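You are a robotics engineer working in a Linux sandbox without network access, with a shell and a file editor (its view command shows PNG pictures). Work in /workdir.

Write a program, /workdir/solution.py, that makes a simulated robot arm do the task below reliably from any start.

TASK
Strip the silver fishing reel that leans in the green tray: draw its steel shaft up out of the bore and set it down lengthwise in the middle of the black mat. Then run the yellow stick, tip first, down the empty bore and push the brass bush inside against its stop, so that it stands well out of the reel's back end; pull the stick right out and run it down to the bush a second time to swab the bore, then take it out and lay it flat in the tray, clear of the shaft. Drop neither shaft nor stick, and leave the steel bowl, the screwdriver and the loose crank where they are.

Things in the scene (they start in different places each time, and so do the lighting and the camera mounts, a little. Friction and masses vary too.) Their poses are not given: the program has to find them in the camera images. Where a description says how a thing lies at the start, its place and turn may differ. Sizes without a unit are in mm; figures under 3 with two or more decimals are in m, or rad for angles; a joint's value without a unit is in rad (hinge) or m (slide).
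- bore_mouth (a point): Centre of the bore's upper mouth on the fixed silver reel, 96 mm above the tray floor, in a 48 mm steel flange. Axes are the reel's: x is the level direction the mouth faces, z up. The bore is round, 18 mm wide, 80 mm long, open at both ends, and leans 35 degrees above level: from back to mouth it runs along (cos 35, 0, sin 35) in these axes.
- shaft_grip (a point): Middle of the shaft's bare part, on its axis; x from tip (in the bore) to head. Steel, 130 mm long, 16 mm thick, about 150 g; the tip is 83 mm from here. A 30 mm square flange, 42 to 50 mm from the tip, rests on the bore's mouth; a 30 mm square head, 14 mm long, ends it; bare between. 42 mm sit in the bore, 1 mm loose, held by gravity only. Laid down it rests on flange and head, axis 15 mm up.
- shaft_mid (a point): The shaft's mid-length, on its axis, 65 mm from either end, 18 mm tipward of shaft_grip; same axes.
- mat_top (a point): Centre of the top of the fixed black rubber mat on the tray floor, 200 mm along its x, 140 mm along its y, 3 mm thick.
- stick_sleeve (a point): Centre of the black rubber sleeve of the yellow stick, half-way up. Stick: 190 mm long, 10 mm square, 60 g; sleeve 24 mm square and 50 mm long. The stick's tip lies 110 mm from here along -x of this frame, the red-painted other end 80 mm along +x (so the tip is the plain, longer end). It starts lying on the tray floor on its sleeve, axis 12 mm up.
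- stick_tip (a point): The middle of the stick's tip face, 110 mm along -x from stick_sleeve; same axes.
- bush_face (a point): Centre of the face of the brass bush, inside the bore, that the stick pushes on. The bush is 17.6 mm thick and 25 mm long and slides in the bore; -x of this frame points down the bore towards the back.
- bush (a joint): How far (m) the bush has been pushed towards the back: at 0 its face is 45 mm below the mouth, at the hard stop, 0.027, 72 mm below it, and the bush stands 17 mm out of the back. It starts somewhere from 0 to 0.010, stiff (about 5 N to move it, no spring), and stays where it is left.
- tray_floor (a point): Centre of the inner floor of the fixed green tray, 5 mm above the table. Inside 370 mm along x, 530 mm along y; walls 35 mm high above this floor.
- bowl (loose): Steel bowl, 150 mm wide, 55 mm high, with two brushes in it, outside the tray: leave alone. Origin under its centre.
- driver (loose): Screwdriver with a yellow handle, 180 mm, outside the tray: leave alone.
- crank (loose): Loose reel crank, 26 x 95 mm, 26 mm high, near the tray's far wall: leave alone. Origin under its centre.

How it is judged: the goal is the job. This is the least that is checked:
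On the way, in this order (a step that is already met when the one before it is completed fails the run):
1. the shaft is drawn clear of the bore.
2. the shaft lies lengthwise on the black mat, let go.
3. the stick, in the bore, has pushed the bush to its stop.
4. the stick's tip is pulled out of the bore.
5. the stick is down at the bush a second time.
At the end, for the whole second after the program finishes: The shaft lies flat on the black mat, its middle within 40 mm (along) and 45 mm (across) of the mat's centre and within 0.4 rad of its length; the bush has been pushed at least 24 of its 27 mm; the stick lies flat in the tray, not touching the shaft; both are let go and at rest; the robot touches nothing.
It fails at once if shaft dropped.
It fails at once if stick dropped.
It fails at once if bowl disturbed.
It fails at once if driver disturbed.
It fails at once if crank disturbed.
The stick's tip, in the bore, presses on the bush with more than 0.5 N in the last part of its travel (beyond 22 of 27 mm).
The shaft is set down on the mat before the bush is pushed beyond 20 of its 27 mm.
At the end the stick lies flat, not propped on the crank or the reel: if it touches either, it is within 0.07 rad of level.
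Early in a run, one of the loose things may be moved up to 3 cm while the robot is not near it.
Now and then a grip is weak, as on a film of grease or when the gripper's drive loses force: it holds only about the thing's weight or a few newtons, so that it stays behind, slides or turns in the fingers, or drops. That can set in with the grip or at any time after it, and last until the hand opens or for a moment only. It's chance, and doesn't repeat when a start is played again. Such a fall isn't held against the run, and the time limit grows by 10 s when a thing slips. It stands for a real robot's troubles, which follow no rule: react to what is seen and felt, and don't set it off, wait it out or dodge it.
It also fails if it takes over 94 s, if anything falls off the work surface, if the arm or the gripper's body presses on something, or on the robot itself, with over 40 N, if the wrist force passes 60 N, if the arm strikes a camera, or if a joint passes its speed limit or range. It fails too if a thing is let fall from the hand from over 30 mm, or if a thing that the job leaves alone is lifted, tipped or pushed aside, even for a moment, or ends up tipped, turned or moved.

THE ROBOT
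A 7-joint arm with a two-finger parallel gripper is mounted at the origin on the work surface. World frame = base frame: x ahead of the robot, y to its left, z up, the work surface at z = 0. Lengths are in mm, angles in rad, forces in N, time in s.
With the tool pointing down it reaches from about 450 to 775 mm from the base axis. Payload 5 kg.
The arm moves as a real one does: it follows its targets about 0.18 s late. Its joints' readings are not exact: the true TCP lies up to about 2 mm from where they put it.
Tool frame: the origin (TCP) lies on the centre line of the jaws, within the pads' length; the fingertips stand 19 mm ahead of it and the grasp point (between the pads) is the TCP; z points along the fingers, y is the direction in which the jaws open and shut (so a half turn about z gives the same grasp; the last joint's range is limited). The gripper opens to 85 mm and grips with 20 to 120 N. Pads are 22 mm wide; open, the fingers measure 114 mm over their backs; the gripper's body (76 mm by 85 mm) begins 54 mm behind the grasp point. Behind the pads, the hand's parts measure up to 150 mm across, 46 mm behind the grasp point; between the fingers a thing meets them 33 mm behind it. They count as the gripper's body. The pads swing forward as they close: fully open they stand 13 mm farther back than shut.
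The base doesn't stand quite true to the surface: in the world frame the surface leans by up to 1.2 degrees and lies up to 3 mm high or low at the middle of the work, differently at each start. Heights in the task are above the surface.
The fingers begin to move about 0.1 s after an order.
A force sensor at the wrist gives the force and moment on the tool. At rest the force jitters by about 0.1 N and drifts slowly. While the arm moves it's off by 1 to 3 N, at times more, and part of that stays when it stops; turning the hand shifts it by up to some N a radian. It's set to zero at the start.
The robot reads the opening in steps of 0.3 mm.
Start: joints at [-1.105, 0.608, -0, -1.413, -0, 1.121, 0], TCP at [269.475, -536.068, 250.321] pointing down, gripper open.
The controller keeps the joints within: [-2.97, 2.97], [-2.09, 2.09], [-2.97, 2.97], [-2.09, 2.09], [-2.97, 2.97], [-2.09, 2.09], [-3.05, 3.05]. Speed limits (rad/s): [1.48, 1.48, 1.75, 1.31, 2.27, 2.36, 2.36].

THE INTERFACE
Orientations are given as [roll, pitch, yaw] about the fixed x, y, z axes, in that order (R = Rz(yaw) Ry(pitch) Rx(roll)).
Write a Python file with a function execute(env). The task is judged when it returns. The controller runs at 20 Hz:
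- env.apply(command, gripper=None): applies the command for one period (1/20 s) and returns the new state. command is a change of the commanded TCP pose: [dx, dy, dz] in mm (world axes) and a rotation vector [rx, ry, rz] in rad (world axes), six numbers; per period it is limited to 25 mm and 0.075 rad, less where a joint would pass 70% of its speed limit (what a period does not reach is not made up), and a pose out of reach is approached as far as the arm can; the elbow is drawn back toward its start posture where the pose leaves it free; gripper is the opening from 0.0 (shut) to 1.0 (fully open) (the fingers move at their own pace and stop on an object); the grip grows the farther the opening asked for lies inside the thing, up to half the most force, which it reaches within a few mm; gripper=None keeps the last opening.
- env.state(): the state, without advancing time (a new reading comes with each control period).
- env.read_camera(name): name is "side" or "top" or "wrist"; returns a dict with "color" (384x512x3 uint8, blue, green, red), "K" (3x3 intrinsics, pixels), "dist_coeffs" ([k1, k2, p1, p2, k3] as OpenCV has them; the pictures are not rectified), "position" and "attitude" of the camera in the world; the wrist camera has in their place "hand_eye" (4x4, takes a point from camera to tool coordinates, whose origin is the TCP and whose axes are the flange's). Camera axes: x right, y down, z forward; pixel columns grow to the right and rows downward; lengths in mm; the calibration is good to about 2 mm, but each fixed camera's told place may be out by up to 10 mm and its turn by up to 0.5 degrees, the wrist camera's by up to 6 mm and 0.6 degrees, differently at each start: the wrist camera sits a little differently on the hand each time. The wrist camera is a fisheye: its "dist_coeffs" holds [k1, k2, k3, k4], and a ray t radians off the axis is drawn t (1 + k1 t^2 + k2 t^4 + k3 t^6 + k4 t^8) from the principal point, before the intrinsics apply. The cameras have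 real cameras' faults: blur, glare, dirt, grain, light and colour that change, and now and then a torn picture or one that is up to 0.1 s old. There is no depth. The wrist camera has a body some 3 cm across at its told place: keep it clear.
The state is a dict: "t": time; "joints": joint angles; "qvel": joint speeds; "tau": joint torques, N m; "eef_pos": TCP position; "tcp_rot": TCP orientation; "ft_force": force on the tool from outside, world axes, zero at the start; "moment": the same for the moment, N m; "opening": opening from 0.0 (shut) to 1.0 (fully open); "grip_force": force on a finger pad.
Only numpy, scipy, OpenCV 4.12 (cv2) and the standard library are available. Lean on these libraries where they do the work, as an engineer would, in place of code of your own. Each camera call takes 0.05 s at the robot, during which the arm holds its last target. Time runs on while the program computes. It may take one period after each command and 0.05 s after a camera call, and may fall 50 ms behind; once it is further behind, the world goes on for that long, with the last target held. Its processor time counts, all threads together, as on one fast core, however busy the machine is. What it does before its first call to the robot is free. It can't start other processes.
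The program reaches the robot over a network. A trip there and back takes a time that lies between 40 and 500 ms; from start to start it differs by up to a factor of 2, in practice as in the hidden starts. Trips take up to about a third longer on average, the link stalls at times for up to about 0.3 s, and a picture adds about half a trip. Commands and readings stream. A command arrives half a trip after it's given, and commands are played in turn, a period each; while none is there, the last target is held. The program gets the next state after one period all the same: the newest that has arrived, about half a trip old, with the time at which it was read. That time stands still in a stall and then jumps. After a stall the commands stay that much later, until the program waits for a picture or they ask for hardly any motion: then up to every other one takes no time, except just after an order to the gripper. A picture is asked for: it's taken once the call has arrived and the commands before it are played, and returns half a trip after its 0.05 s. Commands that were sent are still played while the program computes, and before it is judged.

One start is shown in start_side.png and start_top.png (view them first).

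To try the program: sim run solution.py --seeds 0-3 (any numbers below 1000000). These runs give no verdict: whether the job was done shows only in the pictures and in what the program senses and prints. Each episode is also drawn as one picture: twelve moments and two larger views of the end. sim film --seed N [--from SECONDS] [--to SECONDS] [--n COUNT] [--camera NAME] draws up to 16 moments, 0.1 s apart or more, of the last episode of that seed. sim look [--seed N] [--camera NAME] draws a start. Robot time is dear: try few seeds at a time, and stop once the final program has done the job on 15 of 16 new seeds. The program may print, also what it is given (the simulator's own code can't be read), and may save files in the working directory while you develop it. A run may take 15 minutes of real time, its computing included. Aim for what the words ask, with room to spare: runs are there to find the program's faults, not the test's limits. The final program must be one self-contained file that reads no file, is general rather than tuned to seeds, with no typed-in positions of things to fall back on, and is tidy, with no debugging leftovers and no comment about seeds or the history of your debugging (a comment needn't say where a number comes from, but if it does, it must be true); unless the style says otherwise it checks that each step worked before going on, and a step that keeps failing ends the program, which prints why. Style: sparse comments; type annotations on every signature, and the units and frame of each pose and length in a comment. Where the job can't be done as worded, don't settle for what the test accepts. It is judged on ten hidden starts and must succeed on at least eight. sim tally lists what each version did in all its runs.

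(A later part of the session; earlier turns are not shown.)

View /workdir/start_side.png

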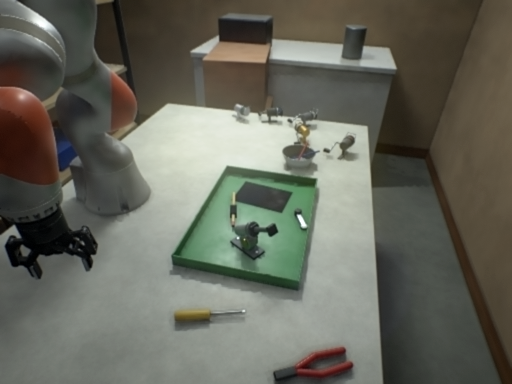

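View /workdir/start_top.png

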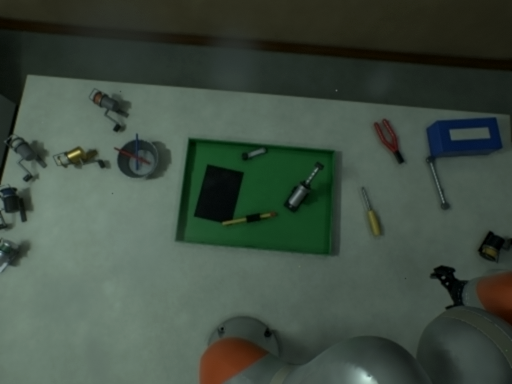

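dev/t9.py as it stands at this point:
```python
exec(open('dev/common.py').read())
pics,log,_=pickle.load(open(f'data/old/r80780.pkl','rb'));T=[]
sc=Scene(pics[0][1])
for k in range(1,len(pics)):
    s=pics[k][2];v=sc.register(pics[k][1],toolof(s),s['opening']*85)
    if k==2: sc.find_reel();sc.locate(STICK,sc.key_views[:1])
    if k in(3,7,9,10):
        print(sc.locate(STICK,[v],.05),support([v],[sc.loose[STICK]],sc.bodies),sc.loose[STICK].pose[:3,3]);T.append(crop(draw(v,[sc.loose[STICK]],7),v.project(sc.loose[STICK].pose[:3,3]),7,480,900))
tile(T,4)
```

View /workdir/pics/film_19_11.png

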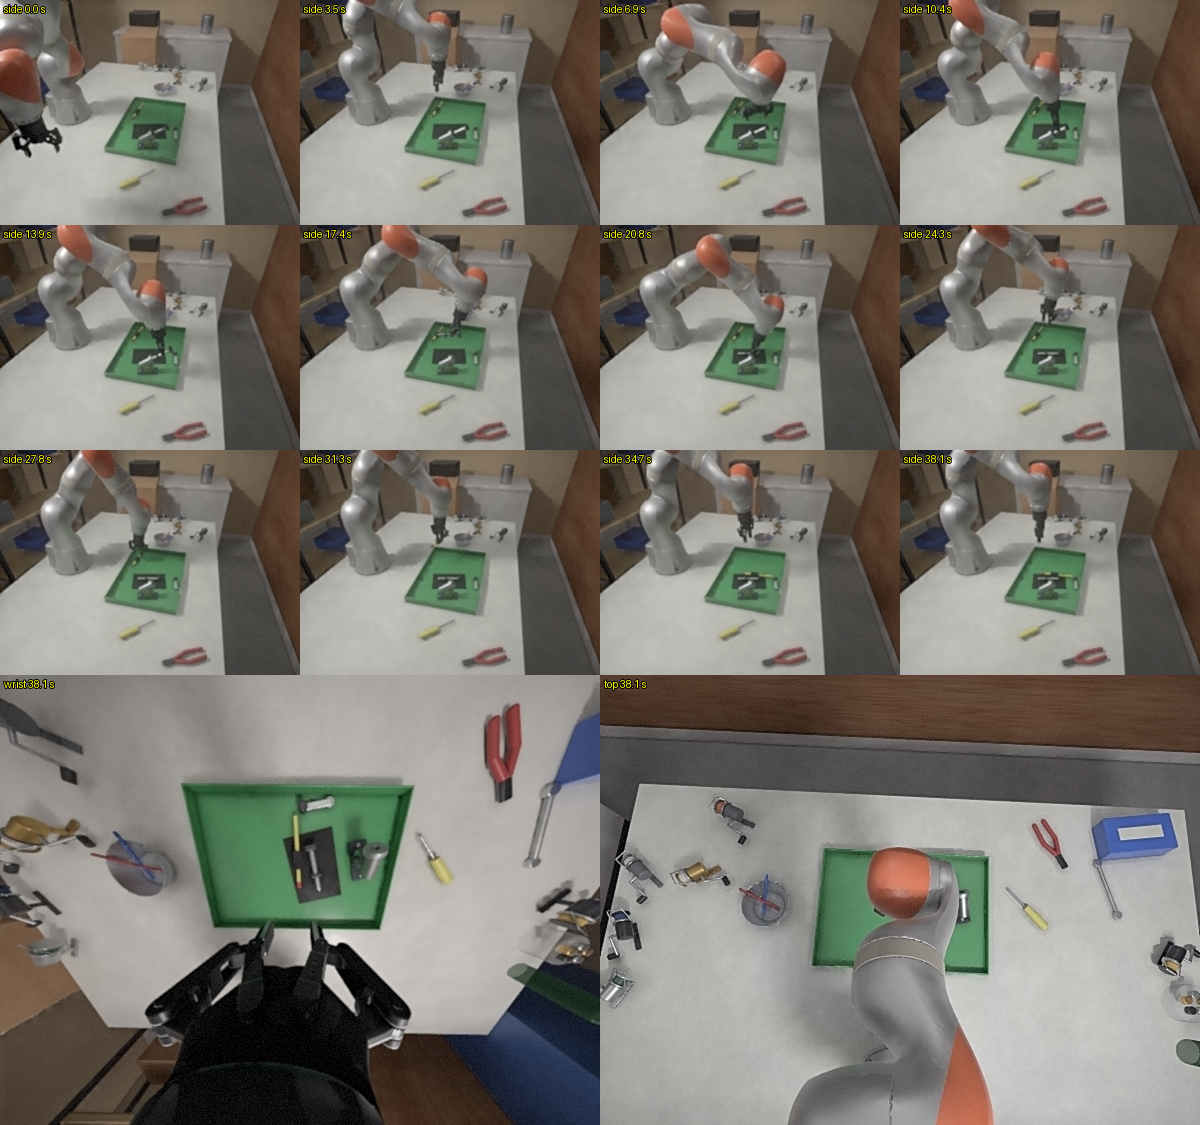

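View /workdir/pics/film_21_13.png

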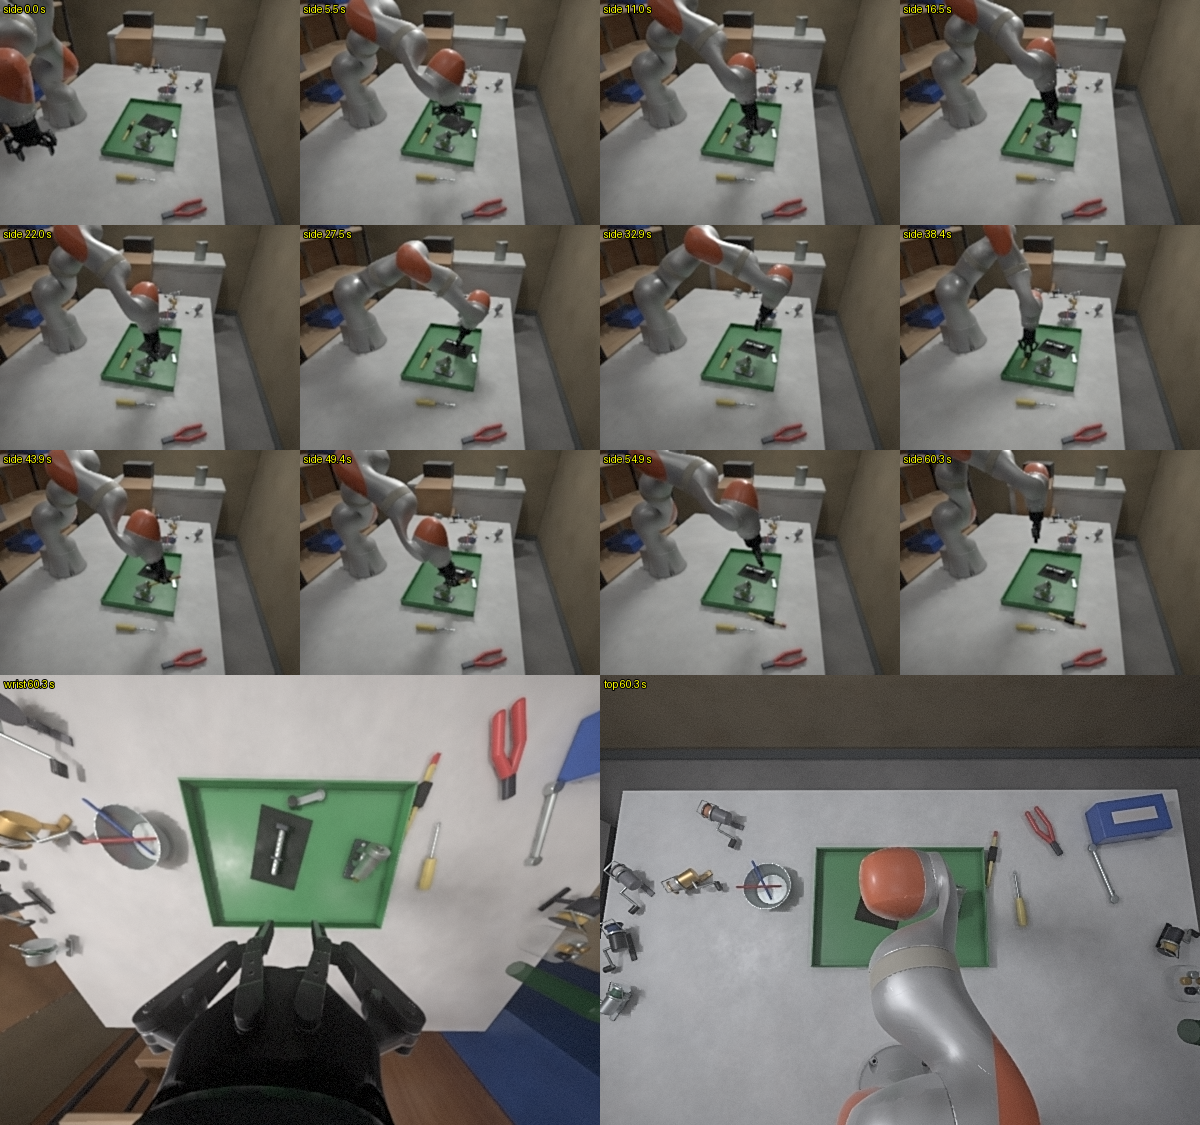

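```bash
cd /workdir; cat /tmp/h.py; cat dev/show.py dev/t8.py dev/fake.py dev/common.py dev/rec.py; python3 dev/show.py 33927 15 40; ls /tmp/bash_jobs.*/ | tail -3; grep -l "INJECT" /tmp/bash_jobs.*/*/stdout | xargs grep -h "INJECT" | head
```

View /workdir/m.png

```text
_hook('enter',2,2,36,10)
exec(open('dev/common.py').read())
pics,log,extra=pickle.load(open(f'data/r{sys.argv[1]}.pkl','rb'))
t0,t1=(float(sys.argv[2]),float(sys.argv[3])) if len(sys.argv)>2 else (0,999)
T=[]
for i,cam,bodies,sup in extra:
    if not t0<=pics[i][2]['t']<=t1: continue
    v=View(pics[i][1],[Link(cam,np.zeros(6))]);bs=[Body(globals()[n],Link(p,np.zeros(6))) for n,p in bodies]
    im=crop(draw(v,bs,2),v.project(bs[0].pose[:3,3])-(0,30),2,490,440).copy()
    T.append(cv2.putText(im,f"{pics[i][2]['t']:.1f} {bodies[0][0]} {sup:.2f}",(5,20),0,.6,(0,0,255),2))
tile(T[:16],4)
exec(open('dev/common.py').read())
for a in sys.argv[1:]:
    if '=' in a: exec(a);continue
    f=a
    pics,log,_=pickle.load(open(f'data/{f}.pkl','rb'))
    sc=Scene(pics[0][1]);print(f)
    parts=[None if s['grip_force']<20 else SHAFT if s['opening']*85<18 else STICK for _,_,s in pics]+[None]
    for k in range(1,len(pics)):
        s=pics[k][2];o=s['opening']*85;part=parts[k]
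        if part and not sc.held:
            pre=[x[2] for x in log if x[2]['t']<s['t'] and x[2]['opening']*85>part.width+10][-1]
            sc.take(part,toolof(pre))
        if not part: sc.held=None
        v=sc.register(pics[k][1],toolof(s),o)
        if k==2: sc.find_reel();sc.locate(STICK,sc.key_views[:1],.05);sc.find_crank(sc.key_views[0]);print(' reel %.2f'%support(sc.key_views,[sc.reel,sc.loose[SHAFT]],sc.bodies))
        if k in (3,9,len(pics)-1): print('   mount',dev(sc.mount),'floor',dev(sc.floor),'pads',dev(sc.pads)[:3],'reel',sc.reel.pose[:3,3])
        if part:
            if sc.seen_grip is None: fit([(v,sc.held)],[sc.held.link],sc.bodies,(6,3,2));sc.seen_grip=sc.held.link.value;print(' take',dev(sc.held.link))
            sup,b=sc.best_fit([v],sc.held_guesses())
            if part is STICK: print('  %.1f'%s['t'],part.name,round(sup,2),b.link.sigma[0],dev(b.link),dev(v.chain[0])[:3])
        elif parts[k+1]: sc.locate(parts[k+1],[v])
# Kinematic dry run of the planner on the layouts seen in the top pictures (no robot).
exec(open('dev/common.py').read())
top=pickle.load(open('data/p0.pkl','rb'))[0][0][1]
class Env:
    def __init__(s): s.q=np.array([-1.105,.608,0,-1.413,0,1.121,0]);s.T=forward(s.q)[0];s.t=0;s.o=85;s.F=np.zeros(3);s.room=np.full(7,9.);s.v=0;s.cl=(99,);s.q6=9;s.step=0
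    def state(s): return dict(t=s.t,joints=s.q,eef_pos=s.T[:3,3],tcp_rot=Rotation.from_matrix(s.T[:3,:3]).as_euler('xyz'),ft_force=s.F,opening=s.o/85,grip_force=60)
    def apply(s,c,g=None):
        s.T=displaced(s.T,c[:3],c[3:]);q=follow(follow(s.q,s.T,POSTURE_PULL),s.T,0)
        s.v=max(s.v,*(abs(q-s.q)/.05/JOINT_SPEEDS*.58));s.step=max(s.step,norm(c[:3])/25,norm(c[3:])/.075);s.q=q;s.t+=.05;s.room=np.minimum(s.room,JOINT_RANGES-abs(q));s.q6=min(s.q6,q[5])
        if g is not None: s.o=g*85
        sc=job.scene;pts=hand_shape(round(s.o),True).skin
        if sc.held and job.held_depth()<-15: pts=job.bulk(round(s.o))
        pts=transform(s.T,pts);pts=pts[pts[:,2]<200]
        for b in sc.obstacles:
            if len(pts): s.cl=min(s.cl,(round(b.distance(pts).min(),1),round(s.t,1),getattr(b.shape,'name',len(b.shape.solids))))
        return s.state()
def close(a,w): env.o=w;env.t+=.9;a.weakened=False;return True
Arm.close_on=close
_f=Arm.feed
def feed(a,d,st,lim,tare,dwell=0):
    if lim==PUSH_FORCE: st=[*st[:2],(3,2.5)]
    if lim==3: st=[(2.5,2)]
    _f(a,d,st,lim,tare,dwell);return lim in(3,PUSH_FORCE)
Arm.feed=feed
def settle(a,t=0): env.t+=.5
Arm.settle=settle
class V: chain=[Link(pose(),np.zeros(6))]
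def look(j): env.t+=.3;j.view=V;return V
Job.look=look
Scene.locate=lambda *a,**k:True;Scene.refine_grip=Scene.find_reel=lambda *a:None;Scene.track_grip=lambda *a,**k:False
fc=Scene.find_crank;Scene.find_crank=lambda *a:None
rng=np.random.default_rng(int(sys.argv[1]))
for i in eval(sys.argv[2]):
    c=dict(top);c['color']=cv2.imread(f'pics/look_{i}.png');sc=Scene(c)
    sc.loose[SHAFT]=Body(SHAFT,*sc.reel.chain,Link(lodged(SHAFT,SHAFT_DEPTH),SEATED_SIGMA))
    fc(sc,View(c,[Link(pose(c['position'],Rotation.from_euler('xyz',c['attitude']).as_rotvec()),np.zeros(6))]))
    if int(sys.argv[1]):
        p=sc.loose[STICK].link.value
        for _ in range(200):
            sc.loose[STICK].link.value=displaced(p,(*rng.uniform(-25,25,2),0),(0,0,rng.uniform(-3.2,3.2)))
            if sc.clearance(transform(sc.loose[STICK].pose,STICK.skin),STICK)>5:break
    env=Env();job=Job(env);job.scene=sc;g=[]
    cg=job.choose_grasp
    def cg2(p):
        t=time.time();r=cg(p);g.append((p.name[:2],round(job.room(r[0],job.bulk(r[1]),p)),int(r[0][:3,0]@sc.loose[p].pose[:3,0]<0),round(time.time()-t,1)));return r
    job.choose_grasp=cg2
    try: job.run()
    except StepFailed as e: print('FAIL',e)
    sh=SHAFT in sc.loose and transform(inv(sc.mat.pose)@sc.loose[SHAFT].pose,SHAFT.ends.mean(0))[:2]
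    print(i,'t %.0f'%env.t,'jroom',env.room[[3,6]],'q6 %.2f v %.2f step %.2f'%(env.q6,env.v,env.step),'clear',*env.cl,g[1::2],sh,CRANK in sc.loose,STICK in sc.loose and round(sc.clearance(transform(sc.loose[STICK].pose,STICK.skin),STICK)))
import pickle,time,sys,glob
exec(''.join(open(n).read() for n in sorted(glob.glob('src/*.py'))))
np.set_printoptions(precision=2,suppress=True,linewidth=200);cv2.setNumThreads(1)
def draw(v,bodies,z=2,box=None,gain=True):
    im=v.image
    if gain: im=255*(im/np.percentile(im,97)).clip(0,1)**0.7
    im=cv2.resize(im,None,fx=z,fy=z,interpolation=cv2.INTER_CUBIC).clip(0,255).astype(np.uint8)
    eye=v.camera[:3,3]
    for b in bodies:
        p,*_=b.shape.edges(transform(inv(b.pose),eye));p=transform(b.pose,p)
        for o in {*bodies,v.hand or b}: p=p[~o.hides(eye,p)]
        for u in v.project(p): cv2.circle(im,tuple(np.round((u+.5)*z-.5).clip(-1e4,1e4).astype(int)),int(z>3),(255,0,255),-1)
    return im
def crop(im,u,z,w,h):
    x=int(np.clip(u[0]*z-w/2,0,im.shape[1]-w));y=int(np.clip(u[1]*z-h/2,0,im.shape[0]-h));return im[y:y+h,x:x+w]
def tile(t,n,name='m.png'):
    t=list(t)
    while len(t)%n:t.append(t[0]*0)
    cv2.imwrite(name,np.vstack([np.hstack(t[i:i+n]) for i in range(0,len(t),n)]))
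def toolof(s): return pose(s['eef_pos'],Rotation.from_euler('xyz',s['tcp_rot']).as_rotvec())
def dev(l): return difference(pose(),inv(l.nominal)@l.value)*[1,1,1,57.3,57.3,57.3]

import pickle as _pk, time as _time
np.set_printoptions(precision=2,suppress=True,linewidth=200)
class Rec:
    def __init__(s,env): s.env=env; s.pics=[]; s.log=[]; s.extra=[]
    def state(s): return s.env.state()
    def apply(s,c,gripper=None):
        r=s.env.apply(c,gripper); s.log.append((np.array(c),gripper,r)); return r
    def read_camera(s,n):
        c=s.env.read_camera(n); s.pics.append((n,c,s.env.state())); return c
    def save(s):
        name='data/r%d.pkl'%int(abs(s.pics[0][1]['position'][0]*1000)%100000)
        _pk.dump((s.pics,s.log,s.extra),open(name,'wb')); print('saved',name)
4f15172bf507
```

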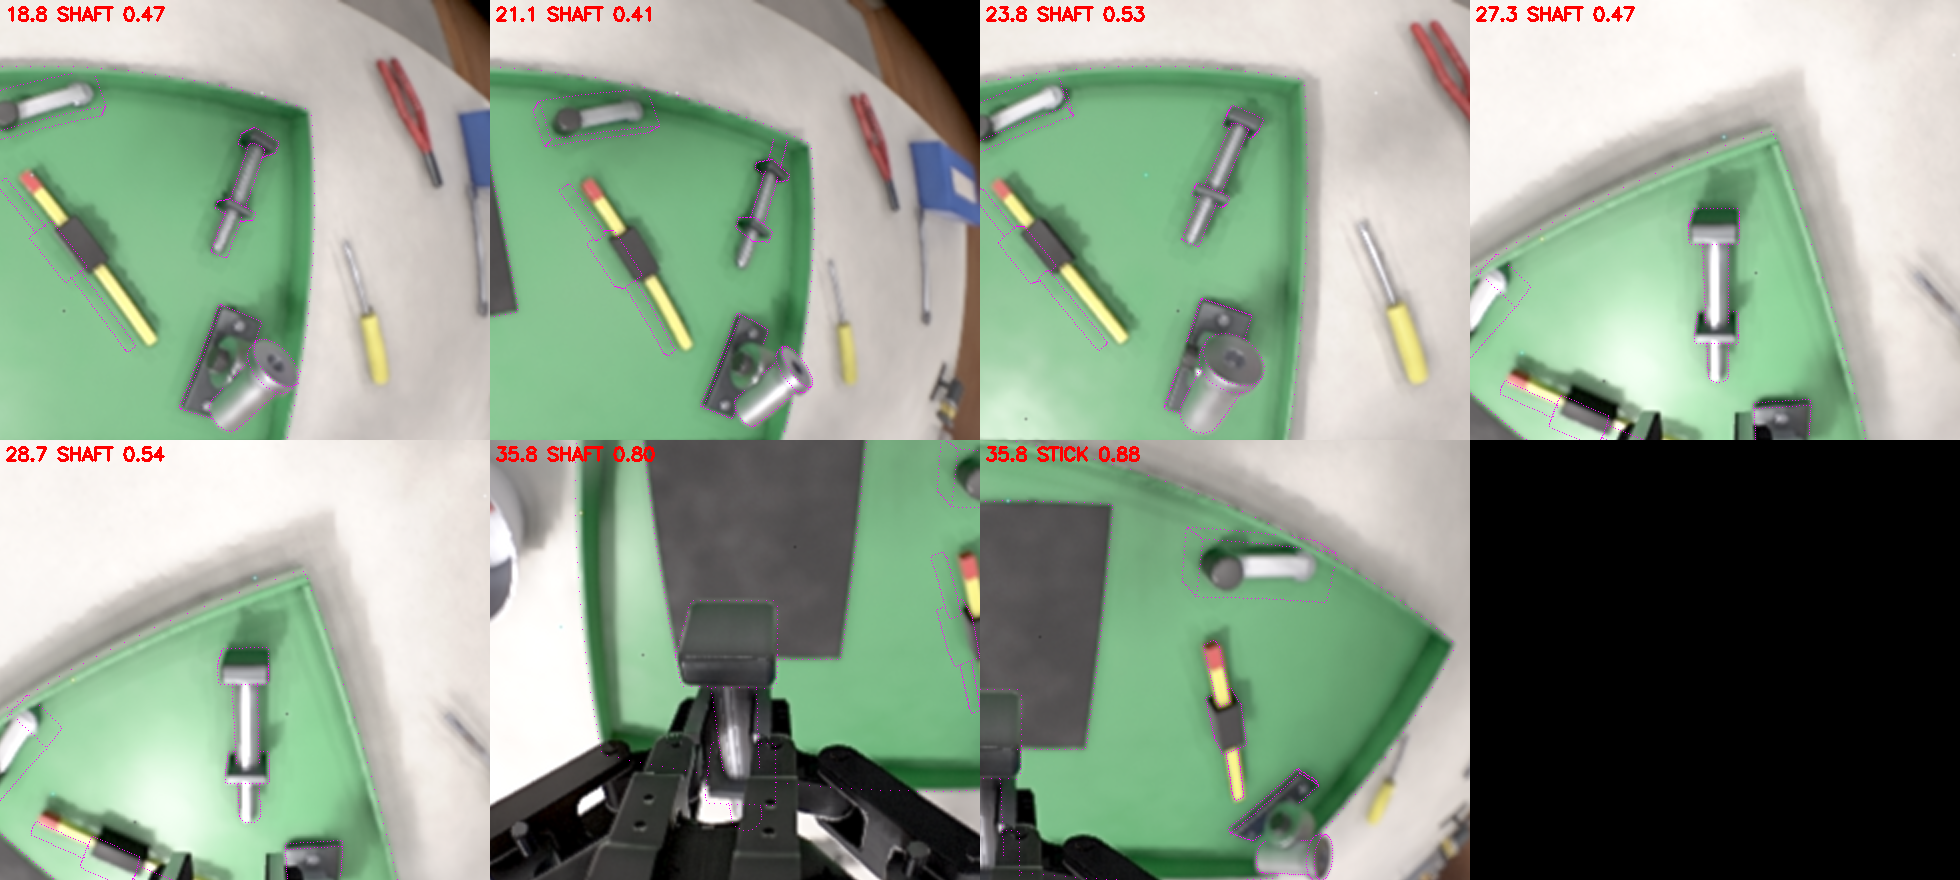

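```bash
cd /workdir; cat > dev/t9.py <<'E'
exec(open('dev/common.py').read())
for id in sys.argv[1:]:
  pics,log,extra=pickle.load(open(f'data/r{id}.pkl','rb'));out=[];done=set()
  for i,cam,bodies,sup in extra:
    if i in done or pics[i][2]['grip_force']>3: continue
    done.add(i)
    Z=np.zeros(6);s=pics[i][2]
    v=View(pics[i][1],[Link(cam,Z)],Body(hand_shape(round(s['opening']*85)),Link(toolof(s),Z)));bs={n:Body(globals()[n],Link(p,Z)) for n,p in bodies}
    plan=Plan(v,bs['TRAY'].pose,[b for n,b in bs.items() if n not in('TRAY','MAT','SHAFT')],bs['MAT'])
    sc,pl=plan.search(SHAFT_PATTERN,FULL_TURN,15)
    d=norm((bs['TRAY'].pose@pl-bs['SHAFT'].pose)[:3,3]) if 'SHAFT' in bs else -1
    out.append('%.0fs %.2f d%.0f'%(s['t'],sc,d))
  print(id,' | '.join(out))
E
python3 dev/t9.py 33927 9453 75046 81310 28568 20331 62233 32774
```

```text
33927 4s 0.59 d284 | 9s 0.68 d221 | 19s 0.85 d3 | 21s 0.85 d3 | 24s 0.88 d3 | 27s 0.86 d9 | 29s 0.84 d10 | 44s 0.21 d228 | 68s 0.78 d17 | 68s 0.81 d388 | 71s 0.44 d425 | 71s 0.44 d425 | 77s 0.69 d5 | 79s 0.84 d9 | 93s 0.69 d15
9453 4s 0.75 d117 | 9s 0.39 d102 | 37s 0.50 d5 | 70s 0.80 d9
75046 4s 0.73 d128 | 9s 0.36 d104 | 25s 0.22 d191 | 36s 0.70 d9
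81310 4s 0.59 d260 | 9s 0.40 d122 | 26s 0.87 d6 | 60s 0.83 d9
28568 4s 0.61 d213 | 9s 0.39 d103 | 17s 0.39 d101 | 35s 0.24 d241 | 58s 0.87 d5
20331 4s 0.69 d109 | 9s 0.40 d122 | 25s 0.45 d6 | 57s 0.80 d5
62233 4s 0.63 d108 | 8s 0.42 d113 | 25s 0.30 d183 | 57s 0.26 d401
32774 4s 0.74 d127 | 9s 0.36 d102 | 26s 0.75 d5 | 41s 0.75 d9 | 42s 0.73 d9 | 74s 0.73 d5
```

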